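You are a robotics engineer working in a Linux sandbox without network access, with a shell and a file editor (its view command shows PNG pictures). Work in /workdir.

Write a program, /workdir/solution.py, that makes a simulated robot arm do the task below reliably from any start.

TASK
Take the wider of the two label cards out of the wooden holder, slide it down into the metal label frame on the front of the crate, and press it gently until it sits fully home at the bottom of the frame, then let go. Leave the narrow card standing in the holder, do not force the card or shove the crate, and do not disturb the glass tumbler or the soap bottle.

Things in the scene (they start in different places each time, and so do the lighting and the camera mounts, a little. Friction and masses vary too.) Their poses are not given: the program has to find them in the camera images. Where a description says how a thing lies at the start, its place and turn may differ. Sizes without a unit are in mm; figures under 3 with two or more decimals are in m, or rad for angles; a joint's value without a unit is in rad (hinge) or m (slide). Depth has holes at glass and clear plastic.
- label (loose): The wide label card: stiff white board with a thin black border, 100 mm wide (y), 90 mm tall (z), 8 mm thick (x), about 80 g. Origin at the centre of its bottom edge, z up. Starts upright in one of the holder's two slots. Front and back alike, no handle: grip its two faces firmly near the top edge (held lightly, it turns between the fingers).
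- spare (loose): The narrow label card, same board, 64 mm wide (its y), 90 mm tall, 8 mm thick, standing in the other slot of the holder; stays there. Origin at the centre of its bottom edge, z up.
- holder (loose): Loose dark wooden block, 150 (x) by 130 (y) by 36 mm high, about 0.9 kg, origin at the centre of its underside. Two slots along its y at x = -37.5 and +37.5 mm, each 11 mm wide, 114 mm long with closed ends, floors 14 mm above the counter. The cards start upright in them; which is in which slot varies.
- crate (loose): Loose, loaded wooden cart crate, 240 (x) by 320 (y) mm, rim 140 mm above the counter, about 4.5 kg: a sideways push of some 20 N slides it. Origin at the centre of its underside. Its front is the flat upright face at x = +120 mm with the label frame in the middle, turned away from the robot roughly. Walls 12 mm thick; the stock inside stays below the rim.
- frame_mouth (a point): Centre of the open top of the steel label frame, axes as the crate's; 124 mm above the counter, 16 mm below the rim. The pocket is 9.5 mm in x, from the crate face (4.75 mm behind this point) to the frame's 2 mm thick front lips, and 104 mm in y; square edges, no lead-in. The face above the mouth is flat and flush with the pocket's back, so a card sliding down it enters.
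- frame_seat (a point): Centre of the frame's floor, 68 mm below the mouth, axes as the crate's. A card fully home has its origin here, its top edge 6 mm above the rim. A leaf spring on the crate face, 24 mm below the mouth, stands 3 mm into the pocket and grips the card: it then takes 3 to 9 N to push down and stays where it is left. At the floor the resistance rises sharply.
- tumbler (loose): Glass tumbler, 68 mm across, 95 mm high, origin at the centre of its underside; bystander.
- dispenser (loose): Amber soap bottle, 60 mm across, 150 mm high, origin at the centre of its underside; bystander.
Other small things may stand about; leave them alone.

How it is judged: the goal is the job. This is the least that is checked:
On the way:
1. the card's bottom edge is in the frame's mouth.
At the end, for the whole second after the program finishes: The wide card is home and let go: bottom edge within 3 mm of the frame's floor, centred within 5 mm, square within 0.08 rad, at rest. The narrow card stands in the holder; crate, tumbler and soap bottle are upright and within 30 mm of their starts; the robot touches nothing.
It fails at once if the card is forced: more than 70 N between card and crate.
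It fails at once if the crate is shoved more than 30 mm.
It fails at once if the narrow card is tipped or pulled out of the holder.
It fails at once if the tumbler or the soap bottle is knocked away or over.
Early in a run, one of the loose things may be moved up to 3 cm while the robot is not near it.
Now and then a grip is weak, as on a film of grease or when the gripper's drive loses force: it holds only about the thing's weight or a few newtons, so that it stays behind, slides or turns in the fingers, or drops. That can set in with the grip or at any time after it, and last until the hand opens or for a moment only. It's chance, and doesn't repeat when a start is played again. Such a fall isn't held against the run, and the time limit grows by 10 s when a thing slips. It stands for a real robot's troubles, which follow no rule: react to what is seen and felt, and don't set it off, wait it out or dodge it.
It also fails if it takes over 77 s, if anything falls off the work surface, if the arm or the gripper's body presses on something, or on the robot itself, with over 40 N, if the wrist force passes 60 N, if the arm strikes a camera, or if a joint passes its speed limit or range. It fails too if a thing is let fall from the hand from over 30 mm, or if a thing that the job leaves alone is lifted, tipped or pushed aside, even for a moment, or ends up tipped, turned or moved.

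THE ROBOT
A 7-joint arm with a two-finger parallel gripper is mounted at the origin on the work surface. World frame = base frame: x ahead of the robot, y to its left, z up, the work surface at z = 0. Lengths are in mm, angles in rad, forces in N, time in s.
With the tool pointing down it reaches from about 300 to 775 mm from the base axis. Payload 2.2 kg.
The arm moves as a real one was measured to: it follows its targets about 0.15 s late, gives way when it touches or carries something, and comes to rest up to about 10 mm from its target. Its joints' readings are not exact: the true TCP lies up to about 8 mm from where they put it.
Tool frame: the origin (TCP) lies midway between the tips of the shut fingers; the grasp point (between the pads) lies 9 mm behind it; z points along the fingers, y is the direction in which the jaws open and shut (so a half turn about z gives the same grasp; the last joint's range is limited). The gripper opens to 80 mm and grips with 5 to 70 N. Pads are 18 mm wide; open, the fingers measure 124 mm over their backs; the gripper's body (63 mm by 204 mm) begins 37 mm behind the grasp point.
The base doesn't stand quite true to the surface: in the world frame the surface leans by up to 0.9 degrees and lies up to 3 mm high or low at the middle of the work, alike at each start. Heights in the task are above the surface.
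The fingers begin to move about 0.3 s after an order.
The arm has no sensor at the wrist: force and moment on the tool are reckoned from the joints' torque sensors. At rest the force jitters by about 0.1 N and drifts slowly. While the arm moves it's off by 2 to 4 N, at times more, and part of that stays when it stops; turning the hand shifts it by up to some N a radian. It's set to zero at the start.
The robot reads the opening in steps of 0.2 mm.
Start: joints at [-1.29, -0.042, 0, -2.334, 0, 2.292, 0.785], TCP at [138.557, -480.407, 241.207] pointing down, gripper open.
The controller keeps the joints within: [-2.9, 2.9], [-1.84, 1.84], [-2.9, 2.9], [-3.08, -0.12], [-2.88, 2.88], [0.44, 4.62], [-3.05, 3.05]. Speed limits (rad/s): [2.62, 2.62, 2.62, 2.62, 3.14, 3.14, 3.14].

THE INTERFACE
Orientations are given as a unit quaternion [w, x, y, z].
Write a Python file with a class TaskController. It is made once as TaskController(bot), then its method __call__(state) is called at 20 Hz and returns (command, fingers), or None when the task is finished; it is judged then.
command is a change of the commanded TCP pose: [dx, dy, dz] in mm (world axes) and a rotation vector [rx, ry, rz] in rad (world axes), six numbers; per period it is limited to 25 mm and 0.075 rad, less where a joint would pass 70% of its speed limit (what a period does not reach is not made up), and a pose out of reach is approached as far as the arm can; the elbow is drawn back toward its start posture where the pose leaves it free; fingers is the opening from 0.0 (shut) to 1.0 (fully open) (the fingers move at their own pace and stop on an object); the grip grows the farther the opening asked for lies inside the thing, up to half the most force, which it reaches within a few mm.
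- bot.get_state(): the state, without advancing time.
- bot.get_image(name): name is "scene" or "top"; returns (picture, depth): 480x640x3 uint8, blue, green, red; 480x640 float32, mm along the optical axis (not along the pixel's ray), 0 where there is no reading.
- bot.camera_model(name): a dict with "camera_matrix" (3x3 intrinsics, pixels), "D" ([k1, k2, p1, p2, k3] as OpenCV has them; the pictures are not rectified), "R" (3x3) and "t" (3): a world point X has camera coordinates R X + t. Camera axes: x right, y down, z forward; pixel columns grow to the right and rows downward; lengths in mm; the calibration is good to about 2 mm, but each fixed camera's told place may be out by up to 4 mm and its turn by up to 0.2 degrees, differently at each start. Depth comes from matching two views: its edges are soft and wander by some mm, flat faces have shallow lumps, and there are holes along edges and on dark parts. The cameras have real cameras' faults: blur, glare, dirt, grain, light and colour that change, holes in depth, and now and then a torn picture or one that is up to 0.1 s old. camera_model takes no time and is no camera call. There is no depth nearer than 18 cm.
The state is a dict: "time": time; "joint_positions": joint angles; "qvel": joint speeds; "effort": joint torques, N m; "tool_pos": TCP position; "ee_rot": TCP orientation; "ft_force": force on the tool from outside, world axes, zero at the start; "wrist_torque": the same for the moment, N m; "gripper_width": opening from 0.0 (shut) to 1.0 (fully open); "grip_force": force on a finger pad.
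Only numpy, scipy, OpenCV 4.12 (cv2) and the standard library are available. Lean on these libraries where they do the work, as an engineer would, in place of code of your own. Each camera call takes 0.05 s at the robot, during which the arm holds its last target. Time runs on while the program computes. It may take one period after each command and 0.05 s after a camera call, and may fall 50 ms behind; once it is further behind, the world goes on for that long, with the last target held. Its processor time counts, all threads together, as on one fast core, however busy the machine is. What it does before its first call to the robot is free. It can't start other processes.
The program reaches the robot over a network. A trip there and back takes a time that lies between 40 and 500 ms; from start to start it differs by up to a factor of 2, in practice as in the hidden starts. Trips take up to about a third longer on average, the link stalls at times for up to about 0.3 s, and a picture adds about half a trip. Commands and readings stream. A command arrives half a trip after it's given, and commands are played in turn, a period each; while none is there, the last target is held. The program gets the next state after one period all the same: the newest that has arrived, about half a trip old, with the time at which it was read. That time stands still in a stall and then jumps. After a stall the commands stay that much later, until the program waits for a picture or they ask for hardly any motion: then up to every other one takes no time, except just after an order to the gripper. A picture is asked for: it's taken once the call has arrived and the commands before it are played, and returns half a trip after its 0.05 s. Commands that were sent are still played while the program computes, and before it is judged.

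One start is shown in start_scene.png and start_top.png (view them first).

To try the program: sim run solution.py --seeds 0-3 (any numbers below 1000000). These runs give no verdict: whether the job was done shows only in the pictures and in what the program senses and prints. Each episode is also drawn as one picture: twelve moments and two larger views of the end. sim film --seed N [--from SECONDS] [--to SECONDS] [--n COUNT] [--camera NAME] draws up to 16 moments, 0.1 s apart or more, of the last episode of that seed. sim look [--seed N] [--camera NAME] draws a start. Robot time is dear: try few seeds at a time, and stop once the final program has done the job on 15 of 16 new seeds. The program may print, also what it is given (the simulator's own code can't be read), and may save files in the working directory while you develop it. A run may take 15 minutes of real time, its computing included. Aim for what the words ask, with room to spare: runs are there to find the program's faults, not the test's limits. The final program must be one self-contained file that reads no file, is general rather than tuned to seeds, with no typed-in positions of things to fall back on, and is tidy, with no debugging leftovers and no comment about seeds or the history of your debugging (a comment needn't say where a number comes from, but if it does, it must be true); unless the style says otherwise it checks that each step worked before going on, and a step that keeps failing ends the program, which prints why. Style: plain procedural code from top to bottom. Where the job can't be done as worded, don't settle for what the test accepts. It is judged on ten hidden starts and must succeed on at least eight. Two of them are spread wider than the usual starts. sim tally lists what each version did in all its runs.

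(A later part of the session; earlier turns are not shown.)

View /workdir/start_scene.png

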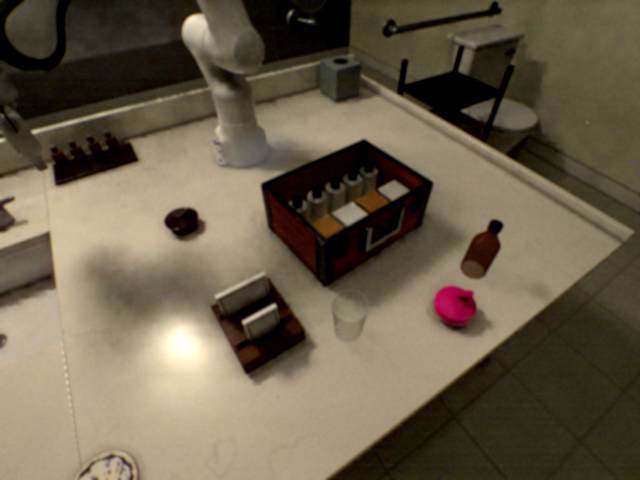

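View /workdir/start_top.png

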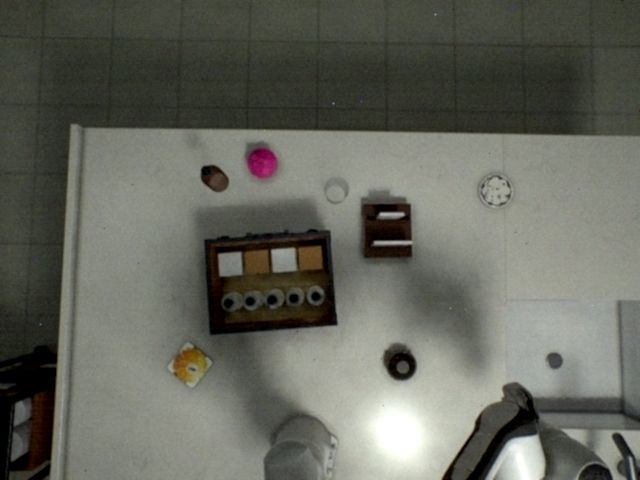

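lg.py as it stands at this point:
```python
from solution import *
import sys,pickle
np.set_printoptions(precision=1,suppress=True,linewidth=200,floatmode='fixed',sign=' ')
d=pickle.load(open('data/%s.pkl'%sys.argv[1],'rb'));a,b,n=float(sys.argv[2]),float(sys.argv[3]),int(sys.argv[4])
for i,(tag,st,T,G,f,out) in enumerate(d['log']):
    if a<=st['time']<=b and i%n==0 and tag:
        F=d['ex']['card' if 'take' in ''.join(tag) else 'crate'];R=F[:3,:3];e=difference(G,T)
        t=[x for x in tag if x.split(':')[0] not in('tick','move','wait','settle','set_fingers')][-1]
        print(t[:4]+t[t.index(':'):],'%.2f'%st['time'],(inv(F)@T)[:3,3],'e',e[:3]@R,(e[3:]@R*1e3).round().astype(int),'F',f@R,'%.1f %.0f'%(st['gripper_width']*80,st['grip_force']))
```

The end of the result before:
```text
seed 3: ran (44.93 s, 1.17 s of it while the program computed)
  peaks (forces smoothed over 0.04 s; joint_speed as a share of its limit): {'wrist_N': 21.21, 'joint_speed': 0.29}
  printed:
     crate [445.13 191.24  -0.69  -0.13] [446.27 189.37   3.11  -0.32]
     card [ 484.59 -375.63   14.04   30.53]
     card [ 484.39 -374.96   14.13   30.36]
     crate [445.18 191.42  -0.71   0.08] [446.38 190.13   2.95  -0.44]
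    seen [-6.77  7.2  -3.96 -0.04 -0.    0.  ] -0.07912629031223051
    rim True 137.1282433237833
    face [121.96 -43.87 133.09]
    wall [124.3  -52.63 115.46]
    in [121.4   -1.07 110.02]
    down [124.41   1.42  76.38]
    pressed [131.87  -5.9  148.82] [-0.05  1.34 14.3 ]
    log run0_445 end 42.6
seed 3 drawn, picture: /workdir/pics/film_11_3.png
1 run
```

View /workdir/pics/film_11_3.png

```bash
cd /workdir; python3 lg.py run0_445 4 43 4
```

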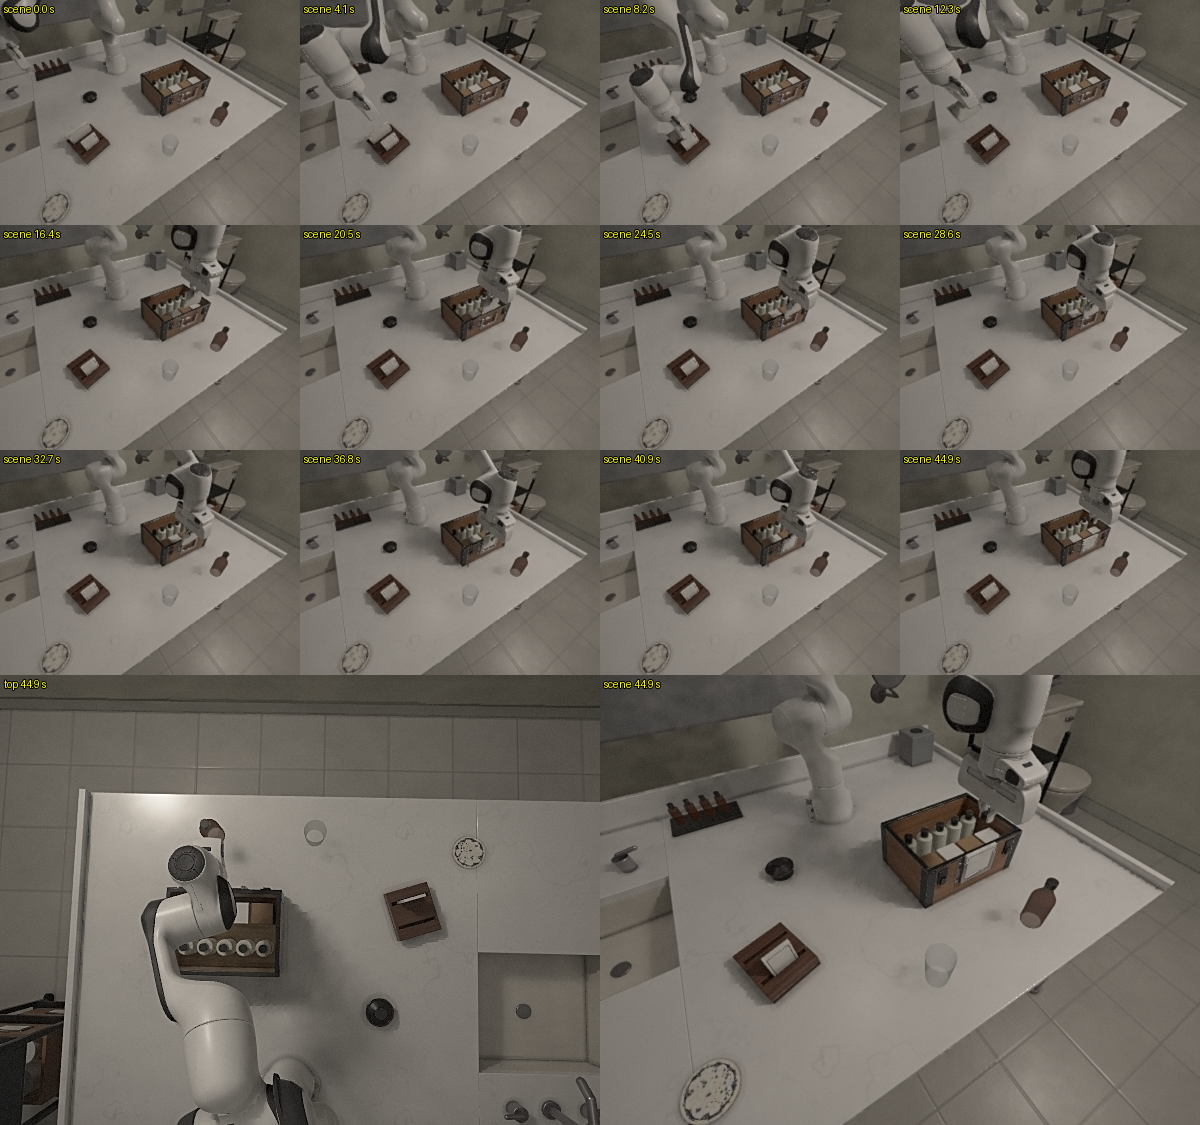

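```text
take:419 5.09 [ -0.9  -2.5 190.1] e [ 0.8  1.8 -1.4] [-4 -1  4] F [ 0.2 -0.1 -0.0] 43.9 0
take:419 5.29 [ -1.6   1.2 177.6] e [  1.5  -1.7 -12.4] [-21 -13   1] F [ 0.2  0.1 -0.2] 43.9 0
take:419 5.48 [ -3.1   3.0 142.6] e [  3.1  -3.2 -12.9] [-35 -21   2] F [ 0.3 -0.1 -1.0] 43.9 0
take:420 5.69 [ -2.6   2.3 108.2] e [ 2.6 -2.3 -1.9] [-37 -21   2] F [ 0.3 -0.1 -1.9] 43.9 0
take:420 5.89 [  1.4  -1.7 102.4] e [-1.4  1.7  2.6] [-15  -9   1] F [ 0.3  0.1 -1.6] 43.9 0
take:420 6.08 [  3.4  -4.0 103.2] e [-3.4  4.0  1.8] [-2 -4  0] F [ 0.3  0.1 -1.3] 43.9 0
take:420 6.28 [  1.6  -3.6 102.4] e [-1.6  3.6  2.6] [ 1 -7  0] F [ 0.2 -0.0 -0.6] 43.9 0
take:420 6.49 [ -0.2  -1.8 103.9] e [ 0.2  1.8  1.1] [ 4 -9  0] F [ 0.2  0.1 -0.7] 43.9 0
take:422 6.69 [ -0.8  -0.6 105.7] e [ 0.8  0.6 -0.7] [ 7 -9 -1] F [-0.0 -0.1  0.7] 43.9 0
take:422 6.89 [ -1.8   0.5 103.9] e [ 1.8 -0.5 -4.4] [  7 -10  -1] F [ 0.1  0.1 -0.5] 43.9 0
take:422 7.09 [-3.7  3.7 97.4] e [ 3.7 -3.7 -9.9] [ 5 -7  5] F [ 0.0  0.2  0.1] 43.9 0
take:422 7.29 [-3.3  4.6 82.2] e [ 3.3 -4.6 -6.7] [ 3 -2  8] F [ 0.0  0.1 -1.0] 43.9 0
take:423 7.49 [-2.2  3.2 69.3] e [ 2.2 -3.2  0.7] [ 3  1  9] F [ 0.0  0.2 -1.9] 43.9 0
take:423 7.69 [-0.1  0.0 68.7] e [ 0.1 -0.0  1.3] [ 6  4  7] F [-0.1  0.1 -0.4] 43.9 0
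take:423 7.89 [ 1.4 -1.7 70.5] e [-1.4  1.7 -0.5] [ 10   7   3] F [-0.0  0.2 -1.1] 43.9 0
take:423 8.09 [ 1.4 -1.8 70.4] e [-1.4  1.8 -0.4] [ 10   7   1] F [-0.0  0.2 -0.9] 43.9 0
take:423 8.28 [ 1.2 -1.8 70.4] e [-1.2  1.8 -0.4] [ 10   7   0] F [-0.1  0.2 -1.2] 43.9 0
take:423 8.49 [ 1.2 -1.7 70.1] e [-1.2  1.7 -0.1] [ 9  7  0] F [-0.0  0.3 -1.5] 43.9 0
take:423 8.69 [ 0.9 -1.2 69.7] e [-0.9  1.2  0.3] [ 7  5  0] F [-0.0  0.2 -1.3] 43.9 0
take:426 8.89 [ 0.3 -0.4 69.2] e [-0.3  0.4  0.8] [ 3  2  0] F [-0.0 -0.0 -0.1] 43.9 0
take:426 9.09 [-0.1  0.1 69.0] e [ 0.1 -0.1  1.0] [ 1  1  0] F [ 0.0 -0.0 -0.0] 43.9 0
take:426 9.29 [-0.1  0.1 68.9] e [ 0.1 -0.1  1.1] [ 1  1  0] F [ 0.0 -0.1  0.1] 41.8 0
take:426 9.49 [-0.0  0.0 69.1] e [ 0.0 -0.0  0.9] [ 1  1  0] F [-0.0 -0.0  0.2] 23.5 0
take:426 9.69 [ 0.0 -0.1 69.3] e [-0.0  0.1  0.7] [ 0  0  0] F [ 0.0 -0.2 -0.2] 7.6 35
take:426 9.89 [ 0.0 -0.1 69.4] e [-0.0  0.1  0.6] [ 0  0  0] F [ 0.1 -0.2 -0.0] 7.6 35
take:429 10.09 [-0.0 -0.2 69.4] e [ 0.0  0.0  0.6] [ 0  0  0] F [ 0.0 -0.1 -0.1] 7.6 35
take:429 10.28 [ 0.5 -1.2 70.6] e [-0.5  1.0  5.5] [ 0  0  0] F [ 0.0 -0.1 -0.5] 7.6 35
take:429 10.49 [ 1.0 -3.3 74.6] e [-1.0  3.1  7.6] [-1 -2 -1] F [-0.7 -0.1 -0.7] 7.6 35
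take:429 10.69 [ 1.0 -4.2 84.0] e [-1.0  4.1  4.3] [ 0 -3 -1] F [-0.7  0.1 -1.5] 7.6 35
take:429 10.88 [ 1.1 -4.7 93.5] e [-1.1  4.6  0.9] [ 0 -1  0] F [-0.0 -0.1  0.2] 7.6 35
take:431 11.08 [ 1.5 -4.6 99.9] e [-0.0 -0.1  0.5] [ 0  1  1] F [-0.0 -0.0 -0.8] 7.6 35
take:431 11.29 [  1.3  -4.5 104.6] e [ 0.0  0.2  8.4] [ 0  0  1] F [ 0.0  0.1 -2.1] 7.6 35
take:431 11.49 [  2.3  -6.0 126.5] e [-1.3  3.0 24.9] [ 3  1  1] F [ 0.1  0.2 -2.7] 7.6 35
take:431 11.69 [  2.4  -5.9 176.8] e [-2.0  4.5 20.9] [ 9  1  2] F [-0.0  0.0 -0.8] 7.6 35
insp:442 11.89 [  40.2 -567.4  237.4] e [-0.6  1.5  7.5] [ 10   2   2] F [-0.1  0.1 -0.3] 7.6 35
insp:442 12.09 [  37.7 -564.9  256.6] e [ 2.1  1.3 -6.5] [ 6 -2 12] F [-0.1 -0.0 -0.1] 7.6 35
insp:442 12.29 [  39.1 -557.9  254.5] e [ 3.0 10.9 -4.4] [-3 -9 58] F [ 0.0 -0.2 -0.1] 7.6 35
insp:442 12.49 [  47.3 -535.5  250.0] e [-1.3 19.0  0.1] [-11 -18 107] F [ 0.1 -0.3 -1.0] 7.6 35
insp:442 12.68 [  54.3 -498.7  250.7] e [-2.8 24.2 -0.6] [-18 -27 156] F [ 0.2 -0.5  0.4] 7.6 35
insp:442 12.89 [  59.6 -447.3  252.4] e [-1.4 23.6 -2.3] [-22 -39 180] F [ 0.0 -0.2 -1.5] 7.6 35
insp:442 13.09 [  65.0 -390.6  252.9] e [ 0.8 23.8 -2.8] [-20 -52 202] F [ 0.2 -0.3 -0.0] 7.6 35
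insp:442 13.28 [  71.3 -332.7  253.2] e [ 2.4 26.5 -3.1] [-11 -55 227] F [ 0.1 -0.2 -0.8] 7.6 35
insp:442 13.49 [  78.2 -267.8  253.4] e [ 3.6 23.0 -3.3] [ -1 -52 219] F [ 0.0 -0.3 -0.7] 7.6 35
insp:442 13.69 [  83.8 -206.0  254.0] e [ 5.9 21.2 -3.9] [  4 -46 216] F [ 0.2 -0.3  0.1] 7.6 35
insp:442 13.89 [  85.1 -148.0  255.9] e [12.0 18.8 -5.8] [  6 -35 205] F [-0.1 -0.3 -0.3] 7.6 35
insp:442 14.09 [ 88.0 -97.1 259.3] e [15.5 16.7 -9.3] [ 10 -21 183] F [-0.2 -0.5 -1.2] 7.6 35
insp:442 14.29 [ 94.3 -54.3 258.3] e [14.4 13.2 -8.2] [ 10 -12 151] F [-0.1 -0.4 -0.5] 7.6 35
insp:442 14.49 [100.8 -21.3 256.9] e [11.4  7.6 -6.8] [  8  -4 109] F [-0.2 -0.6 -1.3] 7.6 35
insp:443 14.68 [105.2  -0.8 256.3] e [ 8.7 -0.3 -6.2] [  5   2  61] F [-0.2 -0.5 -0.8] 7.6 35
insp:443 14.89 [ 109.1    4.1  254.1] e [ 4.9 -4.7 -4.0] [ 3  2  9] F [-0.2 -0.5 -0.3] 7.6 35
insp:443 14.93 [ 110.1    3.1  253.3] e [ 3.9 -3.7 -3.2] [ 4  1  3] F [-0.1 -0.6 -0.6] 7.6 35
insp:443 15.29 [115.0  -2.5 249.4] e [-1.0  2.0  0.7] [  9  -1 -16] F [-0.1 -0.4  0.3] 7.6 35
insp:443 15.49 [115.4  -2.4 249.4] e [-1.4  1.8  0.6] [ 12   0 -17] F [-0.1 -0.5 -0.6] 7.6 35
insp:443 15.69 [115.4  -0.9 249.4] e [-1.4  0.4  0.7] [ 15   2 -20] F [-0.2 -0.4  0.1] 7.6 35
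insp:443 15.89 [115.3  -0.4 249.0] e [-1.4 -0.2  1.1] [ 16   1 -18] F [-0.2 -0.4  0.2] 7.6 35
touc:454 16.09 [ 115.2    0.0  248.6] e [-1.2 -0.6  1.4] [ 9 -2 -9] F [-0.1 -0.7 -0.8] 7.6 35
touc:454 17.66 [ 115.3    0.1  248.1] e [-1.1 -1.0  0.8] [-4 -8 15] F [-0.0 -0.6 -0.1] 7.6 35
touc:455 17.86 [114.1  -4.6 243.3] e [  4.5  -1.8 -11.7] [  1 -14  38] F [-0.1 -0.7 -0.2] 7.6 35
touc:455 18.05 [116.5 -10.6 227.1] e [ 4.3  1.6 -4.1] [ -1 -17  23] F [-0.0 -0.9 -1.7] 7.6 35
touc:455 18.26 [120.2  -8.9 221.2] e [ 0.6 -0.1  1.8] [-5 -6 -1] F [-0.1 -0.6  0.2] 7.6 35
touc:455 18.46 [120.8  -7.0 221.6] e [-0.0 -2.0  1.4] [-4 -1 -6] F [-0.2 -0.7 -0.4] 7.6 35
touc:455 18.66 [121.7  -8.6 221.7] e [-0.9 -0.4  1.3] [-1  1 -4] F [-0.1 -0.7 -0.7] 7.6 35
touc:455 18.86 [122.2  -9.4 221.8] e [-1.5  0.4  1.2] [ 2  2 -3] F [-0.2 -0.8 -0.8] 7.6 35
touc:455 19.06 [122.2  -8.8 221.8] e [-1.4 -0.2  1.2] [ 4  3 -4] F [-0.2 -0.7 -0.6] 7.6 35
touc:455 19.26 [122.3  -9.0 221.8] e [-1.5  0.0  1.2] [ 5  3 -4] F [-0.1 -0.6 -0.1] 7.6 35
touc:457 19.46 [122.4  -9.2 222.3] e [-1.7  0.2  0.7] [ 3  4  0] F [ 0.0 -0.1 -0.1] 7.6 35
touc:457 19.66 [122.3  -8.6 222.7] e [-1.5 -0.4 -1.2] [ 1  3  2] F [ 0.0 -0.1 -0.3] 7.6 35
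touc:457 19.86 [122.0  -8.6 222.3] e [-1.2 -0.4 -2.8] [ 0  2  1] F [ 0.1  0.0  0.4] 7.6 35
touc:457 20.06 [120.0  -9.4 219.8] e [ 0.8  0.4 -2.3] [ 2 -3  0] F [ 0.1 -0.1 -0.1] 7.6 35
touc:457 20.25 [118.3  -9.9 217.7] e [ 2.5  0.9 -2.2] [ 3 -8  0] F [ 0.1 -0.1 -0.1] 7.6 35
touc:457 20.46 [118.3  -9.8 216.4] e [ 2.5  0.8 -2.9] [ 2 -4  0] F [ 0.1 -0.2 -1.1] 7.6 35
touc:457 20.66 [118.7  -9.7 214.2] e [ 2.1  0.7 -2.7] [ 0  0  0] F [ 0.0 -0.1 -0.2] 7.6 35
touc:457 20.86 [119.6  -9.1 211.2] e [ 1.2  0.1 -1.7] [-1  2  0] F [-0.6 -0.9  1.9] 7.6 35
inse:473 21.06 [119.6  -9.0 211.1] e [ 0.0 -0.1  0.1] [ 0  2  0] F [-0.8 -0.4  3.1] 7.6 35
inse:473 21.26 [120.2  -9.3 211.4] e [ 1.6 -0.8  5.2] [30  8 -1] F [-0.8 -1.8  3.3] 7.6 35
inse:474 21.45 [126.0 -11.9 216.8] e [ 0.1 -0.3 10.4] [ 44  19   0] F [ 0.1 -0.7 -0.3] 7.6 35
inse:474 21.66 [133.0 -15.5 223.2] e [-3.0  3.1  3.7] [-6 24  6] F [ 0.2 -1.3 -0.5] 7.6 35
inse:475 21.86 [135.2 -11.9 225.5] e [ 4.3 -0.5 -1.6] [-15  19   2] F [ 0.1 -1.1  0.5] 7.6 35
inse:475 22.06 [141.1  -9.4 223.4] e [ 2.1 -3.0 -0.5] [-17   7  -1] F [ 0.3 -1.3 -0.5] 7.6 35
inse:475 22.25 [144.8  -8.5 220.5] e [-1.6 -3.9  2.4] [-17  -2  -1] F [ 0.4 -1.3 -0.4] 7.6 35
inse:475 22.46 [145.5  -9.2 221.4] e [-2.4 -3.2  1.5] [-17  -5  -1] F [ 0.4 -1.3  0.1] 7.6 35
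inse:475 22.66 [145.6 -10.0 221.4] e [-2.4 -2.4  1.5] [-14  -5  -3] F [ 0.4 -1.2 -0.2] 7.6 35
inse:475 22.86 [145.7 -11.1 221.2] e [-2.6 -1.3  1.7] [-8 -4 -7] F [ 0.4 -1.2 -0.4] 7.6 35
inse:475 23.06 [145.8 -11.7 221.1] e [-2.7 -0.7  1.8] [-5 -3 -9] F [ 0.3 -1.2 -0.1] 7.6 35
inse:475 23.25 [145.8 -11.8 221.4] e [-2.7 -0.6  1.5] [-4 -2 -9] F [ 0.3 -1.1 -0.2] 7.6 35
inse:476 23.46 [145.6 -12.0 222.9] e [-2.4 -0.4  0.0] [-2 -2 -5] F [ 0.3 -1.3 -0.7] 7.6 35
inse:476 23.65 [144.0 -12.5 222.2] e [-0.9  0.1 -3.2] [-1 -5 -2] F [ 0.4 -1.2 -0.1] 7.6 35
inse:477 23.86 [137.9 -14.0 215.0] e [ 5.2  1.6 -5.2] [  3 -21  -2] F [ 0.5 -1.1 -0.1] 7.6 35
inse:477 24.06 [136.0 -14.7 211.1] e [ 7.2  2.3 -3.2] [  5 -22  -1] F [ 0.4 -1.1 -0.1] 7.6 35
inse:477 24.26 [138.5 -14.7 210.6] e [ 4.6  2.3 -2.6] [ 3 -8  2] F [ 0.4 -1.1 -0.0] 7.6 35
inse:477 24.46 [140.2 -14.0 208.9] e [ 2.9  1.6 -1.0] [ 2 -1  3] F [ 0.4 -1.2 -0.4] 7.6 35
inse:477 24.66 [140.7 -13.4 207.5] e [ 2.5  1.0  0.4] [ 2  1  2] F [ 0.3 -1.1 -0.3] 7.6 35
inse:477 24.85 [141.0 -13.3 207.7] e [ 2.1  0.8  0.2] [ 1  2  2] F [ 0.3 -1.2 -0.6] 7.6 35
inse:477 25.05 [142.1 -13.0 208.4] e [ 1.0  0.6 -0.5] [ 1  4  2] F [ 0.2 -1.2 -0.2] 7.6 35
inse:479 25.25 [143.2 -12.7 207.9] e [-0.0  0.3  0.0] [ 1  4  2] F [ 0.0 -0.1 -0.2] 7.6 35
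inse:479 25.46 [143.4 -12.4 207.3] e [-1.6  0.0  0.6] [ 1  3  2] F [ 0.1 -0.0 -0.1] 7.6 35
inse:479 25.66 [143.2 -11.8 207.3] e [-3.2 -0.6  0.6] [ 1  3  1] F [-0.0 -0.1 -0.2] 7.6 35
inse:479 25.86 [143.0 -11.4 207.2] e [-4.8 -1.0  0.7] [ 1  3  0] F [-0.0  0.1  0.1] 7.6 35
inse:479 26.06 [141.4 -11.5 205.4] e [-4.9 -0.9  2.5] [ 2 -1  0] F [-0.0 -0.1 -1.1] 7.6 35
inse:479 26.26 [139.2 -11.6 203.8] e [-4.6 -0.8  4.1] [ 3 -5 -1] F [ 0.1 -0.1 -0.7] 7.6 35
inse:479 26.46 [135.9 -12.1 206.1] e [-3.1 -0.3  1.8] [ 4 -4 -2] F [ 0.1  0.0 -0.2] 7.6 35
inse:485 26.66 [131.6 -12.9 208.8] e [ 0.0  0.0  0.0] [ 5 -4 -3] F [ 1.8  0.1 -1.0] 7.6 35
inse:485 26.86 [131.1 -13.0 209.2] e [ 0.4  0.1 -0.4] [ 4  1 -2] F [ 1.9  0.2 -0.4] 7.6 35
inse:486 27.06 [131.2 -13.0 209.2] e [-0.0  0.1 -0.4] [ 4  2 -2] F [ 1.7  0.3 -0.1] 7.6 35
inse:486 27.26 [131.1 -13.0 208.8] e [ 0.1  0.2 -1.8] [ 4  2 -2] F [ 1.8  0.2 -0.2] 7.6 35
inse:486 27.46 [130.8 -13.3 207.5] e [ 0.4  0.5 -2.9] [ 4  4 -1] F [ 2.2  0.1 -0.3] 7.6 35
inse:486 27.66 [130.4 -13.6 206.0] e [ 0.8  0.9 -3.6] [ 5  6  0] F [ 2.6  0.2 -0.1] 7.6 35
inse:486 27.85 [130.2 -13.9 204.3] e [ 1.0  1.2 -4.3] [ 5  7  0] F [ 2.7  0.3  0.6] 7.6 35
inse:486 28.06 [130.5 -13.9 199.6] e [ 0.8  1.4 -2.0] [ 6  5  1] F [ 2.8  0.2  0.6] 7.6 35
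inse:486 28.26 [130.8 -13.9 195.0] e [ 0.6  1.4  0.3] [ 5  2  3] F [ 2.6  0.1  0.4] 7.6 35
inse:488 28.46 [131.0 -13.7 193.2] e [ 0.4  1.3 -0.3] [ 4  1  5] F [ 2.5 -0.1  0.5] 7.6 35
inse:489 28.66 [131.2 -13.5 192.9] e [-0.1  1.1  0.0] [ 3  1  6] F [ 2.2 -0.4  0.6] 7.6 35
inse:489 28.86 [131.5 -13.3 192.3] e [-0.3  0.1  0.6] [ 2  0  6] F [ 1.8 -0.3  0.1] 7.6 35
inse:489 29.06 [131.6 -13.2 192.0] e [-0.4 -1.6  0.9] [ 2  0  4] F [ 1.6 -0.5  0.0] 7.6 35
inse:489 29.26 [131.7 -13.6 192.1] e [-0.5 -2.8  0.8] [ 0  1  2] F [ 1.0  0.3 -0.1] 7.6 35
inse:489 29.46 [132.4 -15.7 192.1] e [-1.2 -2.3  0.8] [-2  1  2] F [ 0.1 -0.0  0.2] 7.6 35
inse:489 29.66 [133.2 -18.5 192.1] e [-2.0 -1.1  0.8] [-2  1  2] F [ 0.0  0.0  0.2] 7.6 35
inse:489 29.86 [133.4 -19.8 191.9] e [-2.2 -1.4  1.0] [-2  2  1] F [ 0.0  0.1  0.5] 7.6 35
inse:489 30.06 [133.4 -21.3 191.5] e [-2.2 -1.5  1.4] [-2  1  1] F [-0.0  0.2  1.1] 7.6 35
inse:489 30.25 [133.6 -22.0 191.4] e [-2.3 -2.4  1.5] [-2  1  0] F [-0.4  1.3  1.5] 7.6 35
inse:495 30.45 [133.7 -22.5 191.5] e [-0.1  0.3 -0.0] [-3  1  0] F [-0.7  2.4  1.8] 7.6 35
inse:495 30.66 [133.5 -22.7 191.4] e [-1.2  0.6  0.7] [-4  0  7] F [-0.4  2.6  1.5] 7.6 35
inse:496 30.86 [131.9 -22.5 191.4] e [-1.4  0.6  1.5] [-4  0  8] F [ 0.7  1.9  0.8] 7.6 35
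inse:497 31.05 [131.1 -22.4 191.6] e [-0.0  0.0  1.3] [-4  0  3] F [ 1.6  1.7  0.0] 7.6 35
inse:497 31.26 [131.1 -22.3 191.7] e [-0.0  0.1  0.2] [-4  0  2] F [ 1.6  1.4 -0.2] 7.6 35
inse:497 31.46 [131.1 -22.3 191.6] e [-0.1  0.5 -1.7] [-4  0  2] F [ 1.6  1.3  0.8] 7.6 35
inse:497 31.66 [130.9 -22.2 191.5] e [ 0.0  0.7 -3.5] [-4  0  2] F [ 2.1  1.4  2.0] 7.6 35
inse:497 31.86 [130.4 -22.2 191.1] e [ 0.4  1.1 -5.1] [-4 -1  2] F [ 3.2  1.6  2.9] 7.6 35
inse:497 32.06 [129.9 -22.3 190.5] e [ 0.8  1.5 -6.6] [-4 -2  1] F [ 4.1  1.6  2.8] 7.6 35
inse:497 32.26 [130.2 -21.8 187.6] e [ 0.5  1.4 -5.7] [-4 -2  1] F [ 3.8  1.8  2.2] 7.6 35
inse:502 32.46 [130.5 -20.6 181.7] e [ 0.0  0.6 -1.8] [-3 -3  1] F [ 3.5  1.9  2.4] 7.6 35
inse:504 32.66 [130.7 -19.9 178.8] e [-0.0 -0.1  1.2] [-3 -3  0] F [ 3.0  1.6  2.1] 7.6 35
inse:504 32.86 [130.8 -19.6 178.8] e [-0.2  0.3  1.0] [-12  -5  -2] F [ 2.7  0.7  1.7] 7.6 35
inse:504 33.06 [131.1 -18.5 179.1] e [-0.8  0.5  0.4] [-19  -4 -17] F [ 2.7  0.1  1.4] 7.6 35
inse:504 33.26 [131.3 -16.4 178.5] e [-1.3 -0.4  0.6] [-14  -4 -17] F [ 1.8  0.1  0.7] 7.6 35
inse:504 33.46 [131.4 -14.4 177.7] e [-1.7 -1.1  1.0] [ -8  -4 -11] F [ 1.0  0.3  0.6] 7.6 35
inse:504 33.66 [131.3 -12.8 177.6] e [-1.8 -1.5  0.8] [-5 -4 -7] F [ 0.8  0.4  0.1] 7.6 35
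inse:504 33.85 [131.3 -11.4 177.4] e [-2.1 -1.6  0.5] [-6 -3 -4] F [ 0.7  0.5  0.0] 7.6 35
inse:506 34.06 [131.3  -9.7 177.0] e [-2.4 -1.9  0.5] [-5 -2 -1] F [ 0.4  0.7 -0.1] 7.6 35
inse:506 34.26 [131.3  -8.0 176.5] e [-2.5 -2.6 -0.4] [-1  0  0] F [ 0.0  0.5  1.4] 7.6 35
inse:506 34.46 [131.1  -7.8 175.4] e [-2.4 -2.8 -3.3] [ 5  1  1] F [ 0.3  1.1  2.4] 7.6 35
inse:506 34.66 [131.1  -7.8 172.1] e [-2.4 -2.9 -4.0] [ 6 -3  1] F [ 0.5  1.1  3.0] 7.6 35
inse:506 34.86 [131.3  -7.6 166.2] e [-2.6 -3.0 -2.0] [ 7 -5  1] F [-0.1  0.7  3.0] 7.6 35
inse:506 35.06 [131.5  -7.4 160.9] e [-2.7 -3.2 -0.8] [ 7 -7  0] F [-0.9  0.4  3.5] 7.6 35
inse:506 35.25 [131.5  -7.3 158.2] e [-2.8 -3.3 -2.0] [ 7 -7  0] F [-1.4  0.2  4.3] 7.6 35
inse:507 35.46 [131.2  -7.4 153.9] e [-2.5 -3.3 -1.8] [ 5 -3  0] F [-0.7  0.4  4.9] 7.6 35
inse:507 35.66 [131.0  -7.4 148.7] e [-2.3 -3.3  0.4] [ 4  2  0] F [-0.6  0.2  4.1] 7.6 35
pres:519 35.86 [131.0  -7.3 147.5] e [-0.0  0.0  0.0] [ 3  2  0] F [-0.8  0.3  4.0] 7.6 35
pres:519 36.06 [131.0  -7.3 147.5] e [-0.0 -0.0  0.0] [ 3  2  0] F [-0.8  0.2  4.1] 7.6 35
pres:519 36.26 [130.9  -7.1 146.6] e [ 0.2 -0.2  0.9] [ 4  1  0] F [-0.3  1.2  1.3] 16.1 0
pres:519 36.46 [130.9  -7.0 145.3] e [ 0.2 -0.4  2.2] [ 4  1  0] F [-0.3  1.3  1.4] 29.4 0
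pres:520 36.66 [131.0  -6.9 145.4] e [ 0.0 -0.4  2.2] [ 3  2  0] F [-0.2  1.2  1.5] 29.9 0
pres:520 36.86 [131.4  -6.8 145.8] e [-0.4 -0.5  6.4] [ 3  3  0] F [-0.4  1.1  0.5] 29.9 0
pres:520 36.95 [134.1  -6.1 149.0] e [-3.0 -1.3 29.8] [  1  10   0] F [-0.5  1.0 -0.5] 29.9 0
pres:521 37.26 [140.2  -4.6 185.6] e [-9.1 -2.8 19.8] [-6 37  0] F [-0.5  1.1  2.3] 29.9 0
pres:521 37.46 [139.3  -4.9 197.9] e [-8.3 -2.4 12.1] [-5 36  0] F [-0.4  0.9 -0.2] 29.9 0
pres:521 37.66 [135.4  -7.0 210.1] e [-4.4 -0.3 -0.1] [  1  21   1] F [-0.4  1.0  0.4] 29.9 0
pres:521 37.86 [132.1  -8.5 210.3] e [-1.1  1.2 -0.3] [ 6  6  2] F [-0.3  1.1  0.2] 20.1 0
pres:521 38.06 [130.1  -8.8 210.1] e [ 0.9  1.5 -0.1] [ 7 -5  4] F [-0.2  1.2  0.7] 1.9 0
pres:523 38.25 [129.6  -8.5 210.0] e [ 1.4  1.2  0.0] [ 5 -8  7] F [ 0.0  0.0  0.3] 0.5 0
pres:523 38.46 [129.5  -8.2 210.0] e [ 1.5  0.9 -6.0] [ 3 -8  8] F [ 0.0 -0.1 -0.0] 0.5 0
pres:523 38.66 [128.9  -8.3 209.3] e [  2.2   1.0 -11.3] [  3 -10   9] F [ 0.0  0.1  1.0] 0.5 0
pres:523 38.85 [125.8  -9.3 203.2] e [  5.2   2.0 -11.2] [  6 -21   6] F [ 0.0  0.0  0.1] 0.5 0
pres:523 39.06 [126.3  -9.2 193.1] e [ 4.8  1.8 -7.1] [  6 -23   2] F [ 0.1  0.2  1.2] 0.5 0
pres:523 39.25 [129.1  -8.2 184.9] e [ 1.9  0.9 -4.9] [  3 -13  -2] F [ 0.1  0.0  0.5] 0.5 0
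pres:523 39.46 [131.8  -7.2 175.9] e [-0.8 -0.1 -1.9] [-1 -1 -3] F [-0.0 -0.1 -0.1] 0.5 0
pres:523 39.66 [132.7  -6.6 168.8] e [-1.6 -0.7 -0.8] [-3  5 -3] F [-0.8  0.1  4.0] 0.5 1
pres:523 39.86 [132.5  -6.6 165.8] e [-1.4 -0.7 -3.8] [-4  8 -3] F [ 0.2  0.0  3.2] 0.5 1
pres:524 40.06 [132.4  -6.6 160.1] e [-1.4 -0.7 -4.1] [-4  7 -3] F [ 0.7 -0.1  2.0] 0.5 1
pres:524 40.26 [132.3  -6.6 152.5] e [-1.3 -0.7  1.5] [-4  4 -3] F [ 0.9 -0.0  2.0] 0.5 1
pres:524 40.46 [132.1  -6.2 149.6] e [-1.0 -1.1  2.4] [-3  3 -4] F [ 0.7  0.4  3.2] 0.5 2
pres:524 40.66 [132.1  -6.2 149.6] e [-1.0 -1.1  0.4] [-3  3 -4] F [ 0.7  0.3  3.1] 0.5 2
pres:524 40.86 [132.0  -6.2 149.6] e [-1.0 -1.1 -1.6] [-3  3 -4] F [ 0.9  0.4  3.5] 0.5 2
pres:524 41.06 [132.0  -6.3 149.5] e [-0.9 -1.1 -3.5] [-3  3 -4] F [ 1.2  0.8  4.8] 0.5 2
pres:524 41.26 [131.9  -6.2 149.3] e [-0.9 -1.1 -5.3] [-3  3 -4] F [ 1.0  1.4  6.9] 0.5 4
pres:524 41.46 [131.9  -5.9 149.0] e [-0.9 -1.4 -7.0] [-4  3 -4] F [  0.5   1.3  10.8] 0.5 6
pres:526 41.65 [131.9  -5.9 148.8] e [ 0.0 -0.0  0.0] [-4  4 -4] F [-0.4  1.3 15.5] 0.5 8
pres:526 41.85 [131.8  -5.9 148.6] e [ 0.0 -0.1  5.6] [-4  4 -4] F [-1.1  1.5 20.2] 0.5 10
pres:526 42.06 [132.0  -5.9 149.0] e [-0.4 -0.5 39.0] [-4  5 -4] F [-0.5  1.4 11.2] 0.5 6
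pres:526 42.26 [133.8  -7.0 155.6] e [-2.5  0.0 75.5] [-5 10 -2] F [-0.2 -0.3 -3.4] 0.5 0
pres:527 42.46 [136.8  -7.5 201.3] e [-5.7  0.2 57.2] [-5 20  0] F [-0.1 -0.2 -0.4] 0.5 0
```

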